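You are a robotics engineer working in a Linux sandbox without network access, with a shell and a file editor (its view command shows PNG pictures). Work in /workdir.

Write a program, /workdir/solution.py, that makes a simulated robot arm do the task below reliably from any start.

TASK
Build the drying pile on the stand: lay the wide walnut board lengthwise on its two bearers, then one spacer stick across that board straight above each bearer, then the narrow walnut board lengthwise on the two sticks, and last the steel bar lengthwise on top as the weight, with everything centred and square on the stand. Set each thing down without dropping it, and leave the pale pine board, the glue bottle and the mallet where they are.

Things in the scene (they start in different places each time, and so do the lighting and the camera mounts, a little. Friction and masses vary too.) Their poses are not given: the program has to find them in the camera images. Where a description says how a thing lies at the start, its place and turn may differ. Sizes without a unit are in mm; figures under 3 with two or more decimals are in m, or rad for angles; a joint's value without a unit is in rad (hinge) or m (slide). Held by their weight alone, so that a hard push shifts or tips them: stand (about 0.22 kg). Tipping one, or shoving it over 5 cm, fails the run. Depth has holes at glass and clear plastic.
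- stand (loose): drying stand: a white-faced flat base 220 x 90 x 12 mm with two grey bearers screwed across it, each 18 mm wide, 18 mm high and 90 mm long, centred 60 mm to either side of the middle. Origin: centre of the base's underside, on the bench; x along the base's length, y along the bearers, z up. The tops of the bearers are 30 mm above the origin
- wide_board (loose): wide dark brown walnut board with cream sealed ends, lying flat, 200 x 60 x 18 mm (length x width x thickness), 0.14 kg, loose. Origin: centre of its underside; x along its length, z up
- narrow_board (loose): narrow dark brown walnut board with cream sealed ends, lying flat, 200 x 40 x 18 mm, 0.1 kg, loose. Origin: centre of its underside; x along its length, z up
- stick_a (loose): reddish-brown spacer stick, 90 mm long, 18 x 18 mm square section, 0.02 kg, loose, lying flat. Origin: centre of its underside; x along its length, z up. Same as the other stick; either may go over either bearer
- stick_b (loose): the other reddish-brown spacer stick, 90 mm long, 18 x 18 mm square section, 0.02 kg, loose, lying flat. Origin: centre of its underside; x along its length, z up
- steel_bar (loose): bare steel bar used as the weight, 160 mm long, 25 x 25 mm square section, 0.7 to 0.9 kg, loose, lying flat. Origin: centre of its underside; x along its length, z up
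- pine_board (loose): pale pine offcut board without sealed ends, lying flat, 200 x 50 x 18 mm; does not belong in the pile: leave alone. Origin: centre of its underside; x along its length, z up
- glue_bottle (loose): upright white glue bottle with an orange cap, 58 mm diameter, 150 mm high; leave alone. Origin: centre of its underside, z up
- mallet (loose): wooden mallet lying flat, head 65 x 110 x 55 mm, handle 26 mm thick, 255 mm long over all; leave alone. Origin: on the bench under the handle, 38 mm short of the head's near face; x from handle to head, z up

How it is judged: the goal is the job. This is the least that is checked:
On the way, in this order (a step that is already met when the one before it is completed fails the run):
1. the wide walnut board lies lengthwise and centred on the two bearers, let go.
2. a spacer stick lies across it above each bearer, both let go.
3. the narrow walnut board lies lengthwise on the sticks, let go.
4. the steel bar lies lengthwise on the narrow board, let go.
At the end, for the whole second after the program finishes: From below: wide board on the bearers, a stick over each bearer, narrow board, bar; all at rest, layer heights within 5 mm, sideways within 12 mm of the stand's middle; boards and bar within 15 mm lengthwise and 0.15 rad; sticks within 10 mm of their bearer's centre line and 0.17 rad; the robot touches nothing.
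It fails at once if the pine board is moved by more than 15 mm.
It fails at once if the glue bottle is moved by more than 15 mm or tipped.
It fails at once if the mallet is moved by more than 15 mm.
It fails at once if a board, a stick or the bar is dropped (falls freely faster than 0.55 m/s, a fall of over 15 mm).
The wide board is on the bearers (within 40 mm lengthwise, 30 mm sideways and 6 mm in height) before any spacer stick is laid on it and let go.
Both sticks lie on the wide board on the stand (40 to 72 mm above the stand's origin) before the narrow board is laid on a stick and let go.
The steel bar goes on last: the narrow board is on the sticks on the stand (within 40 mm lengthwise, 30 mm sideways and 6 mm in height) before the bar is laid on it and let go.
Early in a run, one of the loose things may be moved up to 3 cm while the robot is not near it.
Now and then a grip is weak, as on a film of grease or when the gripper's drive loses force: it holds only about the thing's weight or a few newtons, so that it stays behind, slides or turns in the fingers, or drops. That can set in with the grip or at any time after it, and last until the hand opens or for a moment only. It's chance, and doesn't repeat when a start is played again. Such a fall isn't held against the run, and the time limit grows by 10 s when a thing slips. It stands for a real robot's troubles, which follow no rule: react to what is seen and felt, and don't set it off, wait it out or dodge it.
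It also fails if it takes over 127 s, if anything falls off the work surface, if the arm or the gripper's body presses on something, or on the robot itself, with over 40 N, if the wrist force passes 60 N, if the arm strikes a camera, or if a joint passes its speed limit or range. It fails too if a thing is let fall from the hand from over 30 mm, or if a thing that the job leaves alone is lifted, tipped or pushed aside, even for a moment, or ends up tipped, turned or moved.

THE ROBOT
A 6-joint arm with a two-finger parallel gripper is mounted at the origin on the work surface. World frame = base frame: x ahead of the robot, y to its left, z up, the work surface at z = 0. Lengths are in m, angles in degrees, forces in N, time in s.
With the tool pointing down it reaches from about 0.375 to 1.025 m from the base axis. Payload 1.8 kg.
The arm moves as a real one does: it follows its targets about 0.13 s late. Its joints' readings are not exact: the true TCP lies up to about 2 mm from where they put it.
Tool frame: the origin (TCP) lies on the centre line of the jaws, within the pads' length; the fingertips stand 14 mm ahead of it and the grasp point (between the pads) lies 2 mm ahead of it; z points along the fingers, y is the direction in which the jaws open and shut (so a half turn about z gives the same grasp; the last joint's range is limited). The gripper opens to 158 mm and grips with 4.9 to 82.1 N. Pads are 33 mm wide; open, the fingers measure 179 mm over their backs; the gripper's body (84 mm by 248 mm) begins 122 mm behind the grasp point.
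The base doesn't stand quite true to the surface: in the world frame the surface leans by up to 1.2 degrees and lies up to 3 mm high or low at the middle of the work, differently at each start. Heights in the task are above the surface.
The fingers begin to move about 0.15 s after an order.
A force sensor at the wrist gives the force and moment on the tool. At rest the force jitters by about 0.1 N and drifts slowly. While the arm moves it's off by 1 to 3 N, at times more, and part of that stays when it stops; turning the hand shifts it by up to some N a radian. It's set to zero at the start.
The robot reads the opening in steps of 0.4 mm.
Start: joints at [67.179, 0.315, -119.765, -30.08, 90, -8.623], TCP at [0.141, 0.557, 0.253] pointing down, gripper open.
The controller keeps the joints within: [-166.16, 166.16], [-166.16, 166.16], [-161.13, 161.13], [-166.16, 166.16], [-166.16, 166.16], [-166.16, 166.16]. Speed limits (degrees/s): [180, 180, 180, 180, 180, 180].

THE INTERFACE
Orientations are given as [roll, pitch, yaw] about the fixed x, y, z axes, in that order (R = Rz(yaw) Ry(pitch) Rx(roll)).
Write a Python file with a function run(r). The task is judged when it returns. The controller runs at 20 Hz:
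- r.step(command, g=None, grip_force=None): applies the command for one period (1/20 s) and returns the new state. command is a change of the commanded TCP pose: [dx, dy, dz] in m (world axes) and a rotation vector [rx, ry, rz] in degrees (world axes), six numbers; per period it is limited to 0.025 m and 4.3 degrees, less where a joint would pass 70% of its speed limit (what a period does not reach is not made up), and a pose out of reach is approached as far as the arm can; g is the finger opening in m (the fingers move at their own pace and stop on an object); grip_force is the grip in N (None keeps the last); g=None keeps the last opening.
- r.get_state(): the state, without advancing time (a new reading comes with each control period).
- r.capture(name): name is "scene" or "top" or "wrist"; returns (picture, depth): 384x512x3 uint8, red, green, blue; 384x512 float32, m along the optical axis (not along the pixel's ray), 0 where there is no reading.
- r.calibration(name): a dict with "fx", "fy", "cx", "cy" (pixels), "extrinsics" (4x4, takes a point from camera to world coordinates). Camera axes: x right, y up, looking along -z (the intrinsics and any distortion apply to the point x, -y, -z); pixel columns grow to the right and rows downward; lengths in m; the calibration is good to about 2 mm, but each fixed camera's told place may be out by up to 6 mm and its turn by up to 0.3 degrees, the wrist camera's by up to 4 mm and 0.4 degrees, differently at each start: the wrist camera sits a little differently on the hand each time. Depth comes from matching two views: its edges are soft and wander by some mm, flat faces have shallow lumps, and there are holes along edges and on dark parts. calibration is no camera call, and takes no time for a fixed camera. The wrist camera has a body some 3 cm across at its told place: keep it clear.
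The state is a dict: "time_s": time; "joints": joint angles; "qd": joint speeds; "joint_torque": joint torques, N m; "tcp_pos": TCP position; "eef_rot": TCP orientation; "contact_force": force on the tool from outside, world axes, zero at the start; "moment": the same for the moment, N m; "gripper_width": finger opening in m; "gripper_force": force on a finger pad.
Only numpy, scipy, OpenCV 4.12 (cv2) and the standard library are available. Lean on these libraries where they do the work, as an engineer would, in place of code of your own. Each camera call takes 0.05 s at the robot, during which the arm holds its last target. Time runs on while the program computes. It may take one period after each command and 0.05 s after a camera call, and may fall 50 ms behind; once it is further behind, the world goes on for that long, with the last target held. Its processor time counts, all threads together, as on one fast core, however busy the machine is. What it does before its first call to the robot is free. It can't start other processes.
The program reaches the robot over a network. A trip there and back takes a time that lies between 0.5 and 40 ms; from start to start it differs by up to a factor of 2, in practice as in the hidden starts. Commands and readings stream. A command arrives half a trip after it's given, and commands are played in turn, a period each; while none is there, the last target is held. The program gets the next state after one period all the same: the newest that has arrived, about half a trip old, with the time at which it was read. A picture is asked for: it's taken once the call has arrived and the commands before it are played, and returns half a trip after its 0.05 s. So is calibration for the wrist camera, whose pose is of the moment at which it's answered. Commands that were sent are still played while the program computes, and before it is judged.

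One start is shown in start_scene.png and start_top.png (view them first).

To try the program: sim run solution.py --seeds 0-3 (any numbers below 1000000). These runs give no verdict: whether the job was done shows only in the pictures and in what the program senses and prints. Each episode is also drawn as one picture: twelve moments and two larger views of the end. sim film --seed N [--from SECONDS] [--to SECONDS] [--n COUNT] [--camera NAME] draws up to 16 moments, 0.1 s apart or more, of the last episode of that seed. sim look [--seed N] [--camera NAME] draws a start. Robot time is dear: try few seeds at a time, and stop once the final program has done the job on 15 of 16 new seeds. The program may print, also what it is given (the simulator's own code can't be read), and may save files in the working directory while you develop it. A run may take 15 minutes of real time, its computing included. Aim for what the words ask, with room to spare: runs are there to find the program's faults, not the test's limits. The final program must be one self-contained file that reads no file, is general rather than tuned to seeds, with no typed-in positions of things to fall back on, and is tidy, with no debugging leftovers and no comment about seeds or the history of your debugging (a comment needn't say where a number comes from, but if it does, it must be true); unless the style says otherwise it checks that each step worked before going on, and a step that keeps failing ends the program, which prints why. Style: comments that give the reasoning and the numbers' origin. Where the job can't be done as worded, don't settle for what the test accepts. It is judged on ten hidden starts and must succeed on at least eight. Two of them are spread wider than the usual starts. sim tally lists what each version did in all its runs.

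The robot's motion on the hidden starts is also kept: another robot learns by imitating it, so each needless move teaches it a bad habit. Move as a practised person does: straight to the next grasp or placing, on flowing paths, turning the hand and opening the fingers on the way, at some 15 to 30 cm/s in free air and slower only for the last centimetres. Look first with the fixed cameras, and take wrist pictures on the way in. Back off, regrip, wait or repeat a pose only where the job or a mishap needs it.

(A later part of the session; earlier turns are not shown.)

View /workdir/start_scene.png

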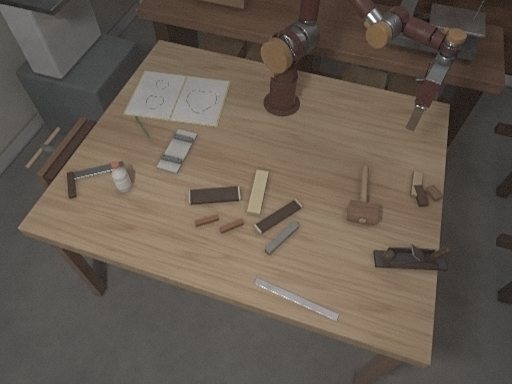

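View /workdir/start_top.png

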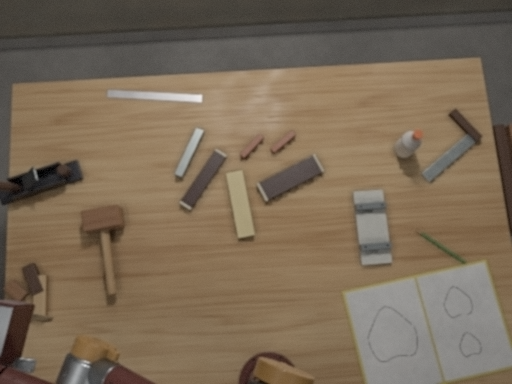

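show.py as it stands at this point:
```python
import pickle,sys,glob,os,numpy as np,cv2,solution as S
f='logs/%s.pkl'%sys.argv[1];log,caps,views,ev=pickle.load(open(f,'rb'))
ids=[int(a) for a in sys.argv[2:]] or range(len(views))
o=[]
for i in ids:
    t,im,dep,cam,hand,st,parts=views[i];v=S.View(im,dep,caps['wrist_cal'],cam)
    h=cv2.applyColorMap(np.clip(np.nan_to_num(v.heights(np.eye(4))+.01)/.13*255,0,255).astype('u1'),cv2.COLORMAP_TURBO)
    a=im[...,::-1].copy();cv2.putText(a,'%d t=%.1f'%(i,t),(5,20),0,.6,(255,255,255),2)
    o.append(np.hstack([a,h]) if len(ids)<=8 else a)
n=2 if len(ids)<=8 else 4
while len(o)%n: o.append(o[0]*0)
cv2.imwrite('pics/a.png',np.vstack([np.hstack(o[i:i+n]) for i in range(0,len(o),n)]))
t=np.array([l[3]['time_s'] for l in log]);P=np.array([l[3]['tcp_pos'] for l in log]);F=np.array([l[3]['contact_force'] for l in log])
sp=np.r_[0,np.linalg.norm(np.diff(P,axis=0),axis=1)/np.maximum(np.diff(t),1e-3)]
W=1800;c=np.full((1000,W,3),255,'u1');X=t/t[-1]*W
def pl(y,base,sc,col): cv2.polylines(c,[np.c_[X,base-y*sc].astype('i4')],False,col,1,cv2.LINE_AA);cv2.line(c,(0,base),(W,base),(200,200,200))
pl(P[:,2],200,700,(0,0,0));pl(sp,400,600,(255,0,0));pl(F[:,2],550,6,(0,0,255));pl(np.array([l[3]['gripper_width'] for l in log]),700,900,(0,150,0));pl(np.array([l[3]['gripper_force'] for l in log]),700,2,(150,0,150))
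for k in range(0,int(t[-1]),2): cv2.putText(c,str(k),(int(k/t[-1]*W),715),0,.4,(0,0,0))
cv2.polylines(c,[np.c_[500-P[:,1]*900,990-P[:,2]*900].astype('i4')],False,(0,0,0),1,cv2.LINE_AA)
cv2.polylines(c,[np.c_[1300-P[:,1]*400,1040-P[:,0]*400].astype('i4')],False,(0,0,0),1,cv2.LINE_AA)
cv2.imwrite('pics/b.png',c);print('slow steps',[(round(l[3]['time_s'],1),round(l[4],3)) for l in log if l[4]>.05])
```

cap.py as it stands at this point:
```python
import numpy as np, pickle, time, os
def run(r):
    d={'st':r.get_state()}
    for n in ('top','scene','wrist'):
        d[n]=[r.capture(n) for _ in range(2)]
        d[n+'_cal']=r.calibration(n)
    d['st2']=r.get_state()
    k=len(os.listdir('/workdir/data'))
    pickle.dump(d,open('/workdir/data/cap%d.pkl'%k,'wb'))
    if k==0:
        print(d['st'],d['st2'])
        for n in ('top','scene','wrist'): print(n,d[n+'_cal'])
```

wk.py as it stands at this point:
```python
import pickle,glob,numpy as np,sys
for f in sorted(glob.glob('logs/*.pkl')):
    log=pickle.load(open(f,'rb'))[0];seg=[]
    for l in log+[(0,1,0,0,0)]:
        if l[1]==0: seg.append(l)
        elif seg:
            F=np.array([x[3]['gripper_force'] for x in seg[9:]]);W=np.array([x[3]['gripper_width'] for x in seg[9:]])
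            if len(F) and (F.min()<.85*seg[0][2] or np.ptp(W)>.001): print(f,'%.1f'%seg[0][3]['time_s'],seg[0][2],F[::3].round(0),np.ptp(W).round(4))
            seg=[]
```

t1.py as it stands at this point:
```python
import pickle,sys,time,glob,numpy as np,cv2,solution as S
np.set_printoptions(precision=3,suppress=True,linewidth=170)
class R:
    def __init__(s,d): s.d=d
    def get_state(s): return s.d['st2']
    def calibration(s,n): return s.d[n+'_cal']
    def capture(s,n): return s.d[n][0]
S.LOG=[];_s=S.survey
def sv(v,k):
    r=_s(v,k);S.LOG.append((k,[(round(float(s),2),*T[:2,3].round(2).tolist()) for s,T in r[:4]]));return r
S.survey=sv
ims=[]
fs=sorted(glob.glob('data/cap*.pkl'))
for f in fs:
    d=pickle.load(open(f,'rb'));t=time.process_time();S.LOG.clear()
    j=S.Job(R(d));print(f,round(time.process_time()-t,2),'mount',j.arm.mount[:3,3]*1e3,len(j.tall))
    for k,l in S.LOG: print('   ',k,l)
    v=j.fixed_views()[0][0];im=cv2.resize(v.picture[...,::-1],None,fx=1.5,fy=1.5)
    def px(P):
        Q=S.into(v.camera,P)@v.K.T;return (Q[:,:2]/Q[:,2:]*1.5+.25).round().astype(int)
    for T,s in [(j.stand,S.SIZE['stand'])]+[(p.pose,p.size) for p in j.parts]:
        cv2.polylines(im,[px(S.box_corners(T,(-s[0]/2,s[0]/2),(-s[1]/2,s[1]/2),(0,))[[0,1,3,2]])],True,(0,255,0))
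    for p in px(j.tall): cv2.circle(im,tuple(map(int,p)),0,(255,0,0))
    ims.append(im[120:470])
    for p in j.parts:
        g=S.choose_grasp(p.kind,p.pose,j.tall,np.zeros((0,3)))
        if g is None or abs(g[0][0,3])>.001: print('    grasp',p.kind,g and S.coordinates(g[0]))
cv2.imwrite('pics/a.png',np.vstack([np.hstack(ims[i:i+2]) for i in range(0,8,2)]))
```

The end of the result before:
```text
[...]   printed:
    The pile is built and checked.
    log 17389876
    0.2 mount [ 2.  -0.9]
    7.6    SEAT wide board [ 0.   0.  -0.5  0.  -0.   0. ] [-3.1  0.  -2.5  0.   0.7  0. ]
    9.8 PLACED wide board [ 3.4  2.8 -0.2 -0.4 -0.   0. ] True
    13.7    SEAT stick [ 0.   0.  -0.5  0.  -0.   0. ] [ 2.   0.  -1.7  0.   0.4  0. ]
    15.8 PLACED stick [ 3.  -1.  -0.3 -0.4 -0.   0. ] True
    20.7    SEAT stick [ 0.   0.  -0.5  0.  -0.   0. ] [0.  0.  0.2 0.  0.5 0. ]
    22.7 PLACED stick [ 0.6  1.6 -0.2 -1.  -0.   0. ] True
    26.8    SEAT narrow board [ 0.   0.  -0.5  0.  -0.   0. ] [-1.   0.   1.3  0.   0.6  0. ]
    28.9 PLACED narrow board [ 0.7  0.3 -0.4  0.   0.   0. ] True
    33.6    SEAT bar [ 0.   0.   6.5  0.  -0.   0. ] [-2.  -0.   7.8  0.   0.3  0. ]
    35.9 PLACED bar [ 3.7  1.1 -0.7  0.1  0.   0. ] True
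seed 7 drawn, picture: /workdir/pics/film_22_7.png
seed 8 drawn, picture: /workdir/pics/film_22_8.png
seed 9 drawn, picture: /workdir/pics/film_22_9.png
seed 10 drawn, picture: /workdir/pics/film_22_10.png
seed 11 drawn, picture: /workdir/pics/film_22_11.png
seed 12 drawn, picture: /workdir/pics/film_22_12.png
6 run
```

```bash
cd /workdir; cat > hook.py <<'E'
rng=np.random.default_rng(int(time.time()*1e6)%2**32)
GR=set(rng.choice(6,3,replace=False).tolist());NG=[-1];ARM={}
_c=S.Job.carry
def carry(j,load,dest):
    NG[0]+=1
    if NG[0] in GR:
        d=S.distance(load.part.pose,dest());ARM.update(gap=rng.choice([rng.uniform(0,d),rng.uniform(0.003,.09)]),dest=dest(),load=load,n=0)
    _c(j,load,dest)
S.Job.carry=carry
_st=S.Arm.step
def step(a,q=None):
    if ARM and a.opening==0 and ARM['load'].airborne and (ARM['n'] or S.distance(a.hand,ARM['dest'])<ARM['gap']+.02):
        if not ARM['n']: print('%.1f FORCED DROP'%a.state['time_s'],ARM['load'].part.kind,'gap %.3f'%ARM['gap'])
        ARM['n']+=1;a.opening=ARM['load'].part.size[1]+.003;_st(a,q);a.opening=0.0
        if ARM['n']>=4: ARM.clear()
    else: _st(a,q)
S.Arm.step=step
E
sim run dev.py --seeds 13-18 | grep -v SEAT
```

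```text
seed 13: ran (53.05 s, 0.44 s of it while the program computed)
  peaks (forces smoothed over 0.04 s; joint_speed as a share of its limit): {'wrist_N': 14.63, 'joint_speed': 0.43}
  printed:
    14.1 FORCED DROP stick gap 0.056
    14.8 s, stick: slipped out of the fingers
    20.9 s, stick: lies off its place
    23.1 s, stick: slipped out of the fingers
    32.1 FORCED DROP stick gap 0.391
    32.7 s, stick: slipped out of the fingers
    The pile is built and checked.
    log 17511953
    0.3 mount [-1.  -4.1]
    9.2 PLACED wide board [0.3 1.8 0.4 0.2 0.  0. ] True
    20.9 PLACED stick [ 3.6  7.3  0.5  1.4 -0.   0. ] False
    27.6 PLACED stick [ 2.  -2.9  0.3 -0.4 -0.   0. ] True
    39.1 PLACED stick [-2.  -0.9  0.1 -0.1 -0.   0. ] True
    45.0 PLACED narrow board [ 0.3 -1.8  0.6 -0.4 -0.   0. ] True
    51.7 PLACED bar [ 1.1 -3.   0.6 -0.4 -0.   0. ] True
seed 14: ran (41.37 s, 0.3 s of it while the program computed)
  peaks (forces smoothed over 0.04 s; joint_speed as a share of its limit): {'wrist_N': 14.48, 'joint_speed': 0.39}
  printed:
    5.8 FORCED DROP wide board gap 0.013
    6.3 s, wide board: slipped out of the fingers
    8.6 FORCED DROP wide board gap 0.001
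    13.2 FORCED DROP stick gap 0.026
    13.8 s, stick: slipped out of the fingers
    15.2 s, stick: not where it was expected
    The pile is built and checked.
    log 17492930
    0.2 mount [-1.2 -2.6]
    10.0 PLACED wide board [ 4.2 -1.5 -0.1  0.1 -0.   0. ] True
    20.2 PLACED stick [ 0.6  0.6  0.1  0.5 -0.   0. ] True
    27.0 PLACED stick [-1.  -1.3 -0.2 -0.4 -0.   0. ] True
    33.6 PLACED narrow board [ 2.2  1.8 -0.3  0.  -0.   0. ] True
    40.0 PLACED bar [ 3.4 -1.  -0.3 -0.  -0.   0. ] True
seed 15: ran (20.74 s, 0.3 s of it while the program computed)
  peaks (forces smoothed over 0.04 s; joint_speed as a share of its limit): {'wrist_N': 4.86, 'joint_speed': 0.71}
  printed:
    2.9 s, wide board: not where it was expected
    7.5 s, wide board: the fingers closed to 0 mm
    9.2 s, wide board: not where it was expected
    11.9 s, wide board: not where it was expected
    15.4 s, wide board: not where it was expected
    19.4 s, wide board: the fingers closed to 0 mm
    Stopped: the wide board keeps going wrong; last: the fingers closed to 0 mm.
    log 17473208
    0.2 mount [0.7 1.9]
seed 16: ran (8.02 s, 0.37 s of it while the program computed)
  peaks (forces smoothed over 0.04 s; joint_speed as a share of its limit): {'wrist_N': 3.99, 'joint_speed': 0.29}
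  printed:
    5.3 FORCED DROP wide board gap 0.066
    5.8 s, wide board: slipped out of the fingers
    Stopped: there is no room for the hand round the wide board.
    log 17448558
    0.2 mount [-1.5 -1.5]
seed 17: ran (8.21 s, 0.28 s of it while the program computed)
  peaks (forces smoothed over 0.04 s; joint_speed as a share of its limit): {'wrist_N': 5.96, 'joint_speed': 0.34}
  printed:
    5.4 FORCED DROP wide board gap 0.050
    6.0 s, wide board: slipped out of the fingers
    Stopped: there is no room for the hand round the wide board.
    log 17462905
    0.2 mount [ 2.8 -1.2]
seed 18: ran (18.21 s, 0.55 s of it while the program computed)
  peaks (forces smoothed over 0.04 s; joint_speed as a share of its limit): {'wrist_N': 4.39, 'joint_speed': 0.36}
  printed:
    10.9 FORCED DROP stick gap 0.072
    11.5 s, stick: slipped out of the fingers
    15.1 s, stick: not where it was expected
    Stopped: the stick is nowhere to be seen.
    log 17496139
    0.2 mount [-1.6 -2.1]
    7.8 PLACED wide board [-0.2 -0.7 -0.  -0.4 -0.   0. ] True
seed 13 drawn, picture: /workdir/pics/film_28_13.png
seed 14 drawn, picture: /workdir/pics/film_28_14.png
seed 15 drawn, picture: /workdir/pics/film_28_15.png
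seed 16 drawn, picture: /workdir/pics/film_28_16.png
seed 17 drawn, picture: /workdir/pics/film_28_17.png
seed 18 drawn, picture: /workdir/pics/film_28_18.png
6 run
```

```bash
cd /workdir; head -40 logs/17473208.txt; for n in 17448558 17462905 17496139; do echo; tail -22 logs/$n.txt; done; python3 show.py 17473208 0 1 2 3 4 5; cp pics/a.png pics/c.png
cat > multi.py <<'E'
import pickle,sys,numpy as np,cv2,solution as S
o=[]
for a in sys.argv[1:]:
    n,i=a.split(':');log,caps,views,ev=pickle.load(open('logs/%s.pkl'%n,'rb'))
    t,im,dep,cam,hand,st,parts=views[int(i)];v=S.View(im,dep,caps['wrist_cal'],cam)
    h=cv2.applyColorMap(np.clip(np.nan_to_num(v.heights(np.eye(4))+.01)/.13*255,0,255).astype('u1'),cv2.COLORMAP_TURBO)
    b=im[...,::-1].copy();cv2.putText(b,'%s t=%.1f'%(a,t),(5,20),0,.6,(255,255,255),2);o.append(np.hstack([b,h]))
if len(o)%2:o.append(o[0]*0)
cv2.imwrite('pics/a.png',np.vstack([np.hstack(o[i:i+2]) for i in range(0,len(o),2)]))
E
python3 multi.py 17448558:-1 17462905:-1 17496139:-4 17496139:-3 17496139:-2 17496139:-1
```

View /workdir/pics/film_28_15.png

View /workdir/pics/c.png

View /workdir/pics/a.png

```text
0.2 mount [0.7 1.9]
2.8 look 0 level 2.7 [626.3 614.7 109.6 101.9   0.4   0.4]
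2.8    locate wide board None
2.8    locate wide board None
2.8    locate wide board None
3.4 look 1 level 2.0 [627.9 615.7 106.8 102.    0.    0.1]
3.4    locate stand None
3.4    locate wide board None
3.4    locate wide board None
3.4    locate wide board None
4.2 look 2 level 1.4 [629.7 617.3 214.2 102.   -0.2  -0.3]
4.2    locate stand None
4.2    locate wide board None
4.2    locate wide board [-0.8  1.   0.4  0.   0.5  0.4]
5.5 look 3 level 3.1 [608.  693.6 111.7 101.9  41.2  -0.8]
5.5    locate wide board None
5.5    locate wide board [ 6.9  3.   0.   1.4  0.2 -0.8]
5.5    grasp wide board (array([-70. ,   0. ,  -5.5,   0. ,  -0. ,   0. ]), 100)
8.7 look 4 level 2.6 [606.3 684.3 114.8 103.4  -0.    0.6]
8.7    locate stand None
8.7    locate wide board [ 8.  -0.  -0.4  0.  -1.  -0.4]
9.1 look 5 level 2.1 [612.6 673.6 109.9 103.3  -0.3   0.2]
9.1    locate wide board None
9.1    locate wide board None
9.1    locate wide board None
9.1    locate wide board None
9.7 look 6 level 2.1 [611.  669.5 103.9 103.2  -0.1   0.6]
9.7    locate stand None
9.7    locate wide board None
9.7    locate wide board None
9.7    locate wide board None
10.5 look 7 level 1.3 [613.2 671.7 211.5 103.3  -0.3   0.1]
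10.5    locate stand None
10.5    locate wide board None
10.5    locate wide board [ 0.  -1.  -2.9  1.  -1.9  3. ]
11.7 look 8 level 3.0 [608.  698.6 115.7 100.1  39.9  -1.7]
11.7    locate wide board None
11.7    locate wide board None
11.7    locate wide board None
11.8    locate wide board None

0.2 mount [-1.5 -1.5]
2.4 look 0 level -1.5 [389.1 351.8 127.5 107.2  -0.4  -0.1]
2.4    locate wide board [ 1.  -6.   0.3  1.   0.1 -0.5]
2.4    grasp wide board (array([ 0. ,  0. , -0.5,  0. , -0. ,  0. ]), 100)
4.9 look 1 level 0.9 [442.6 256.  111.6  60.   -0.3   0. ]
4.9    locate stand [ 0. 33.  0. -0. -0.  0.]
6.3 look 2 level -0.6 [489.9 151.5 119.8   2.5  -0.2   0. ]
6.3    locate stand [-0.  1.  0.  0. -0.  0.]
6.3    locate wide board [ 23.2 -17.1  -5.7 -15.6   0.1  -0.2]
6.7 look 3 level -1.7 [503.3 154.3 109.8  -1.1  -0.3   0. ]
6.7    locate wide board [ 0.   0.   0.2 -0.4  0.2  0.6]
6.7    grasp wide board None

0.2 mount [ 2.8 -1.2]
3.1 look 0 level 0.2 [473.1 113.7 128.4  25.1  -0.8  -0.1]
3.1    locate wide board [-0.  -7.   0.1 -0.4 -0.1 -0.3]
3.1    grasp wide board (array([ 0. ,  0. , -0.5,  0. , -0. ,  0. ]), 100)
5.1 look 1 level 0.0 [473.6 141.  100.4  16.   -0.2   0.3]
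5.1    locate stand [10.  -5.   0.  -0.4 -0.   0. ]
5.7 look 2 level 0.0 [460.1 251.8  99.    0.    0.1   0.2]
5.7    locate wide board [-2.   0.   1.4  0.   0.5 -0.2]
5.7    SEAT wide board [ 0.   0.  -0.5  0.  -0.   0. ] [ -2.    0.  -12.1   0.    0.5   0. ]
6.6 look 3 level -0.2 [475.  274.5 104.2  -3.4  -0.9   0.2]
6.6    locate stand [-3.  -1.   0.   0.4 -0.   0. ]
6.6    locate wide board [16.  16.  -6.  -0.4 -0.   0. ]
6.9 look 4 level -0.2 [476.3 278.7 103.7  -3.2  -0.5   0.2]
6.9    locate wide board [ 0.   0.   0.1 -0.4 -0.1 -0.3]
6.9    grasp wide board None

11.3 look 5 level 1.1 [ 556.4 -104.   116.9  -90.1   -0.4    0. ]
11.3    locate stick None
11.3    SEAT stick [ 0.   0.  -0.5  0.  -0.   0. ] None
12.0 look 6 level 0.9 [ 534.7 -112.3  149.9  -96.    -0.5    0.4]
12.0    locate stand [-2. -4.  0. -0. -0.  0.]
12.0    locate stick None
12.1    locate stick None
13.0 look 7 level 1.0 [ 556.2 -108.5  258.8  -96.3   -0.4    0.3]
13.0    locate stand [-2. -3.  0. -0. -0.  0.]
13.0    locate stick None
13.0    locate stick None
14.9 look 8 level 1.0 [555.8 -16.4 117.7  -8.2  -0.7  -0. ]
14.9    locate stick None
14.9    locate stick None
15.8 look 9 level 0.5 [550.6 -12.1 149.2  -5.7  -0.5   0.1]
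15.8    locate stand [ 2. -1.  0. -0. -0.  0.]
15.8    locate stick None
15.8    locate stick None
16.7 look 10 level 1.2 [551.8 -11.4 259.7  -5.6  -0.6   0.1]
16.7    locate stand [ 1.  -0.   0.   0.4 -0.   0. ]
16.7    locate stick None
16.7    locate stick None
slow steps [(0.5, 0.666), (2.8, 0.106), (3.5, 0.166), (4.3, 0.087), (5.5, 0.089), (9.1, 0.119), (9.8, 0.123), (10.6, 0.084), (11.8, 0.169), (13.3, 0.133), (14.3, 0.135), (15.3, 0.072), (15.9, 0.1), (16.7, 0.061), (17.5, 0.082)]
```

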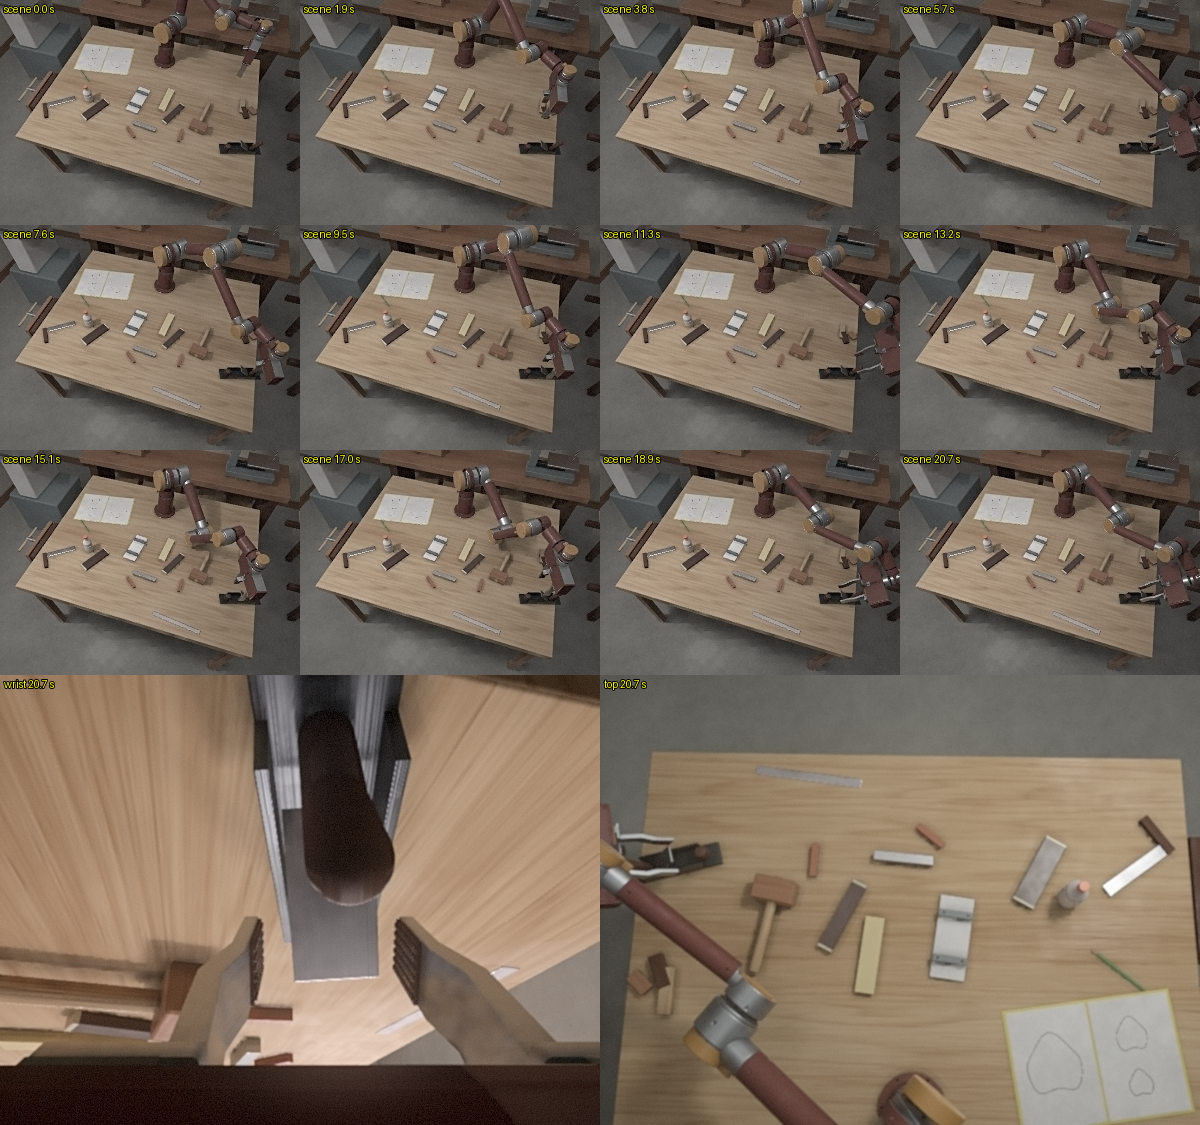

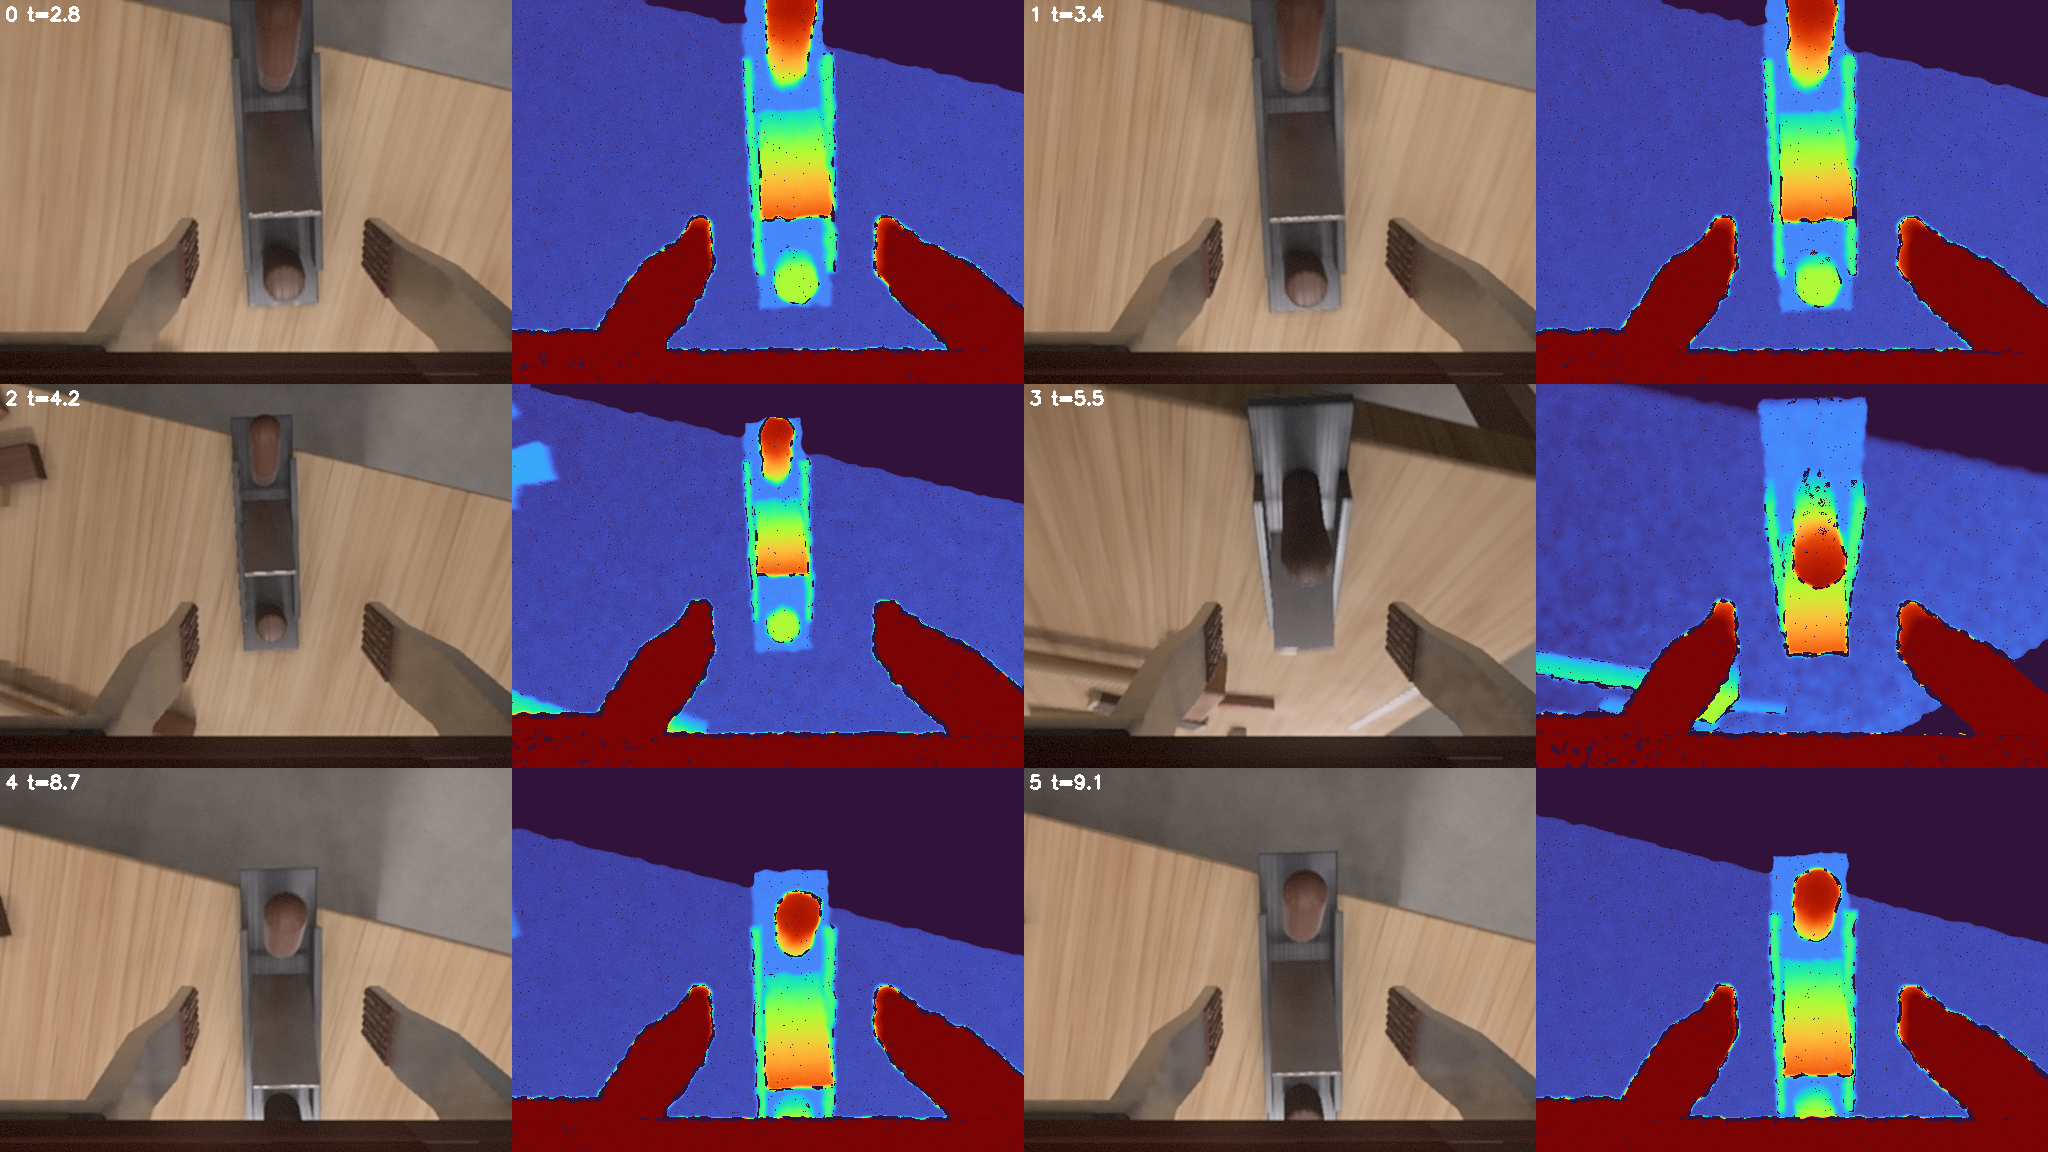

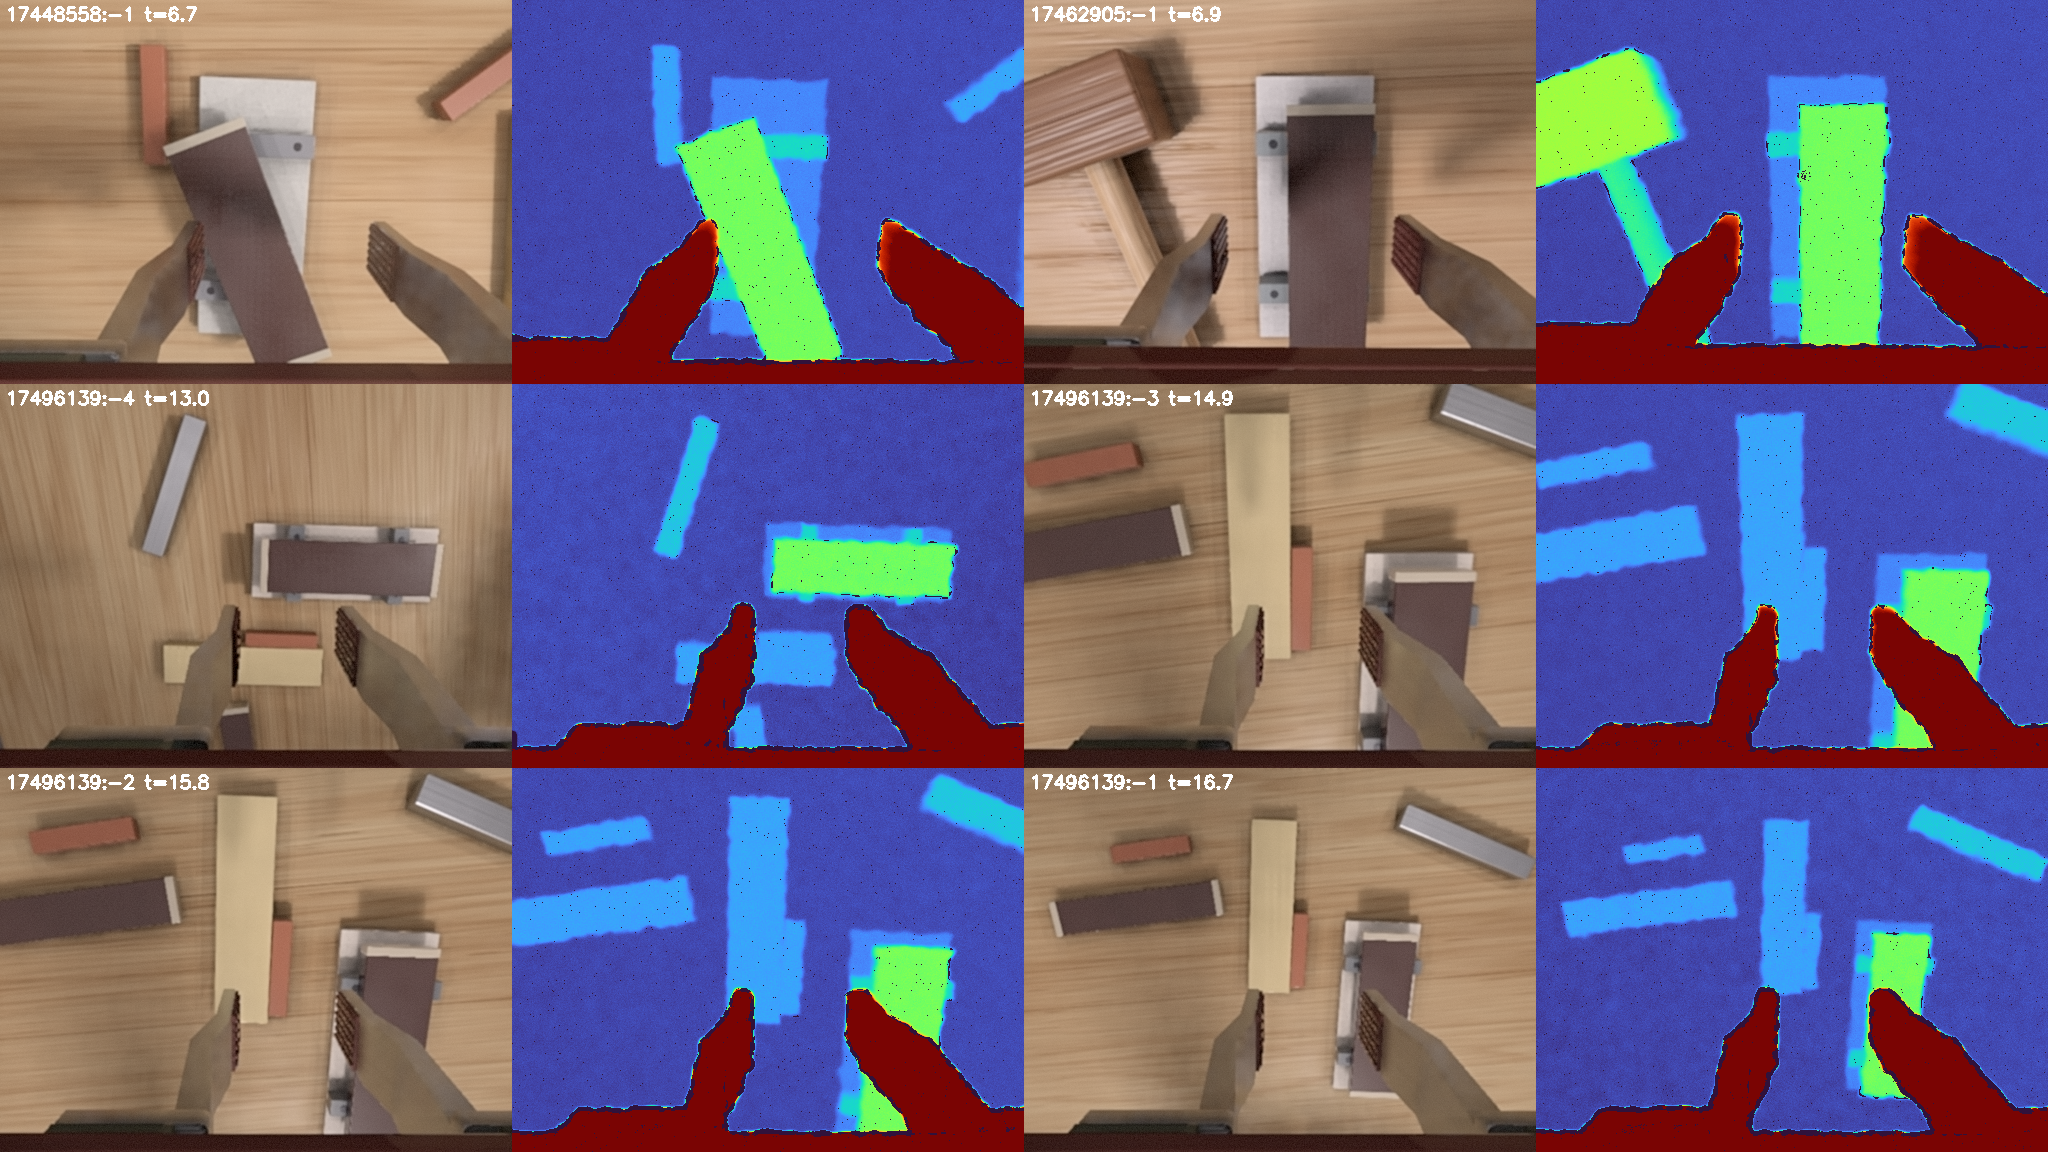

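```bash
cd /workdir; cat > cap.py <<'E'
import numpy as np, pickle, time, os
def run(r):
    d={}
    for n in ('top','scene','wrist'):
        d[n]=[r.capture(n)]
        d[n+'_cal']=r.calibration(n)
    d['st2']=r.get_state()
    k=int(time.time()*1e4%1e8)
    pickle.dump(d,open('/workdir/data/cap%d.pkl'%k,'wb'));print(k)
E
sim run cap.py --seeds 100-131 | grep -v -e peaks -e printed | paste - - | head -40
python3 - <<'E'
import pickle,glob,cv2,numpy as np
for f in sorted(glob.glob('logs/*.pkl'))[7:]:
    pickle.dump(pickle.load(open(f,'rb'))[1],open('data/capL%s'%f[5:],'wb'))
fs=sorted(glob.glob('data/cap*.pkl'));print(len(fs))
im=[]
for i,f in enumerate(fs):
    a=pickle.load(open(f,'rb'))['top'][0][0][80:300,60:460,::-1].copy();cv2.putText(a,str(i),(5,20),0,.6,(255,255,255),2);im.append(a)
while len(im)%5: im.append(im[0]*0)
cv2.imwrite('pics/a.png',np.vstack([np.hstack(im[i:i+5]) for i in range(0,len(im),5)]))
E
```

View /workdir/pics/a.png

```text
seed 100: ran (1.52 s)	    75843724
seed 101: ran (1.55 s)	    75842577
seed 102: ran (1.52 s)	    75845854
seed 103: ran (1.53 s)	    75848883
seed 104: ran (1.55 s)	    75892613
seed 105: ran (1.55 s)	    75890223
seed 106: ran (1.52 s)	    75890792
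seed 107: ran (1.52 s)	    75897554
seed 108: ran (1.55 s)	    75940313
seed 109: ran (1.52 s)	    75939828
seed 110: ran (1.56 s)	    75945570
seed 111: ran (1.52 s)	    75945928
seed 112: ran (1.52 s)	    75988541
seed 113: ran (1.52 s)	    75989457
seed 114: ran (1.52 s)	    75994814
seed 115: ran (1.57 s)	    75996141
seed 116: ran (1.55 s)	    76039677
seed 117: ran (1.55 s)	    76034708
seed 118: ran (1.52 s)	    76042730
seed 119: ran (1.56 s)	    76042964
seed 120: ran (1.53 s)	    76085445
seed 121: ran (1.57 s)	    76090186
seed 122: ran (1.52 s)	    76094839
seed 123: ran (1.55 s)	    76090059
seed 124: ran (1.52 s)	    76138102
seed 125: ran (1.53 s)	    76139251
seed 126: ran (1.54 s)	    76138892
seed 127: ran (1.53 s)	    76139290
seed 128: ran (1.53 s)	    76185368
seed 129: ran (1.56 s)	    76186821
seed 130: ran (1.51 s)	    76185949
seed 131: ran (1.56 s)	    76184964
32 run	
52
```

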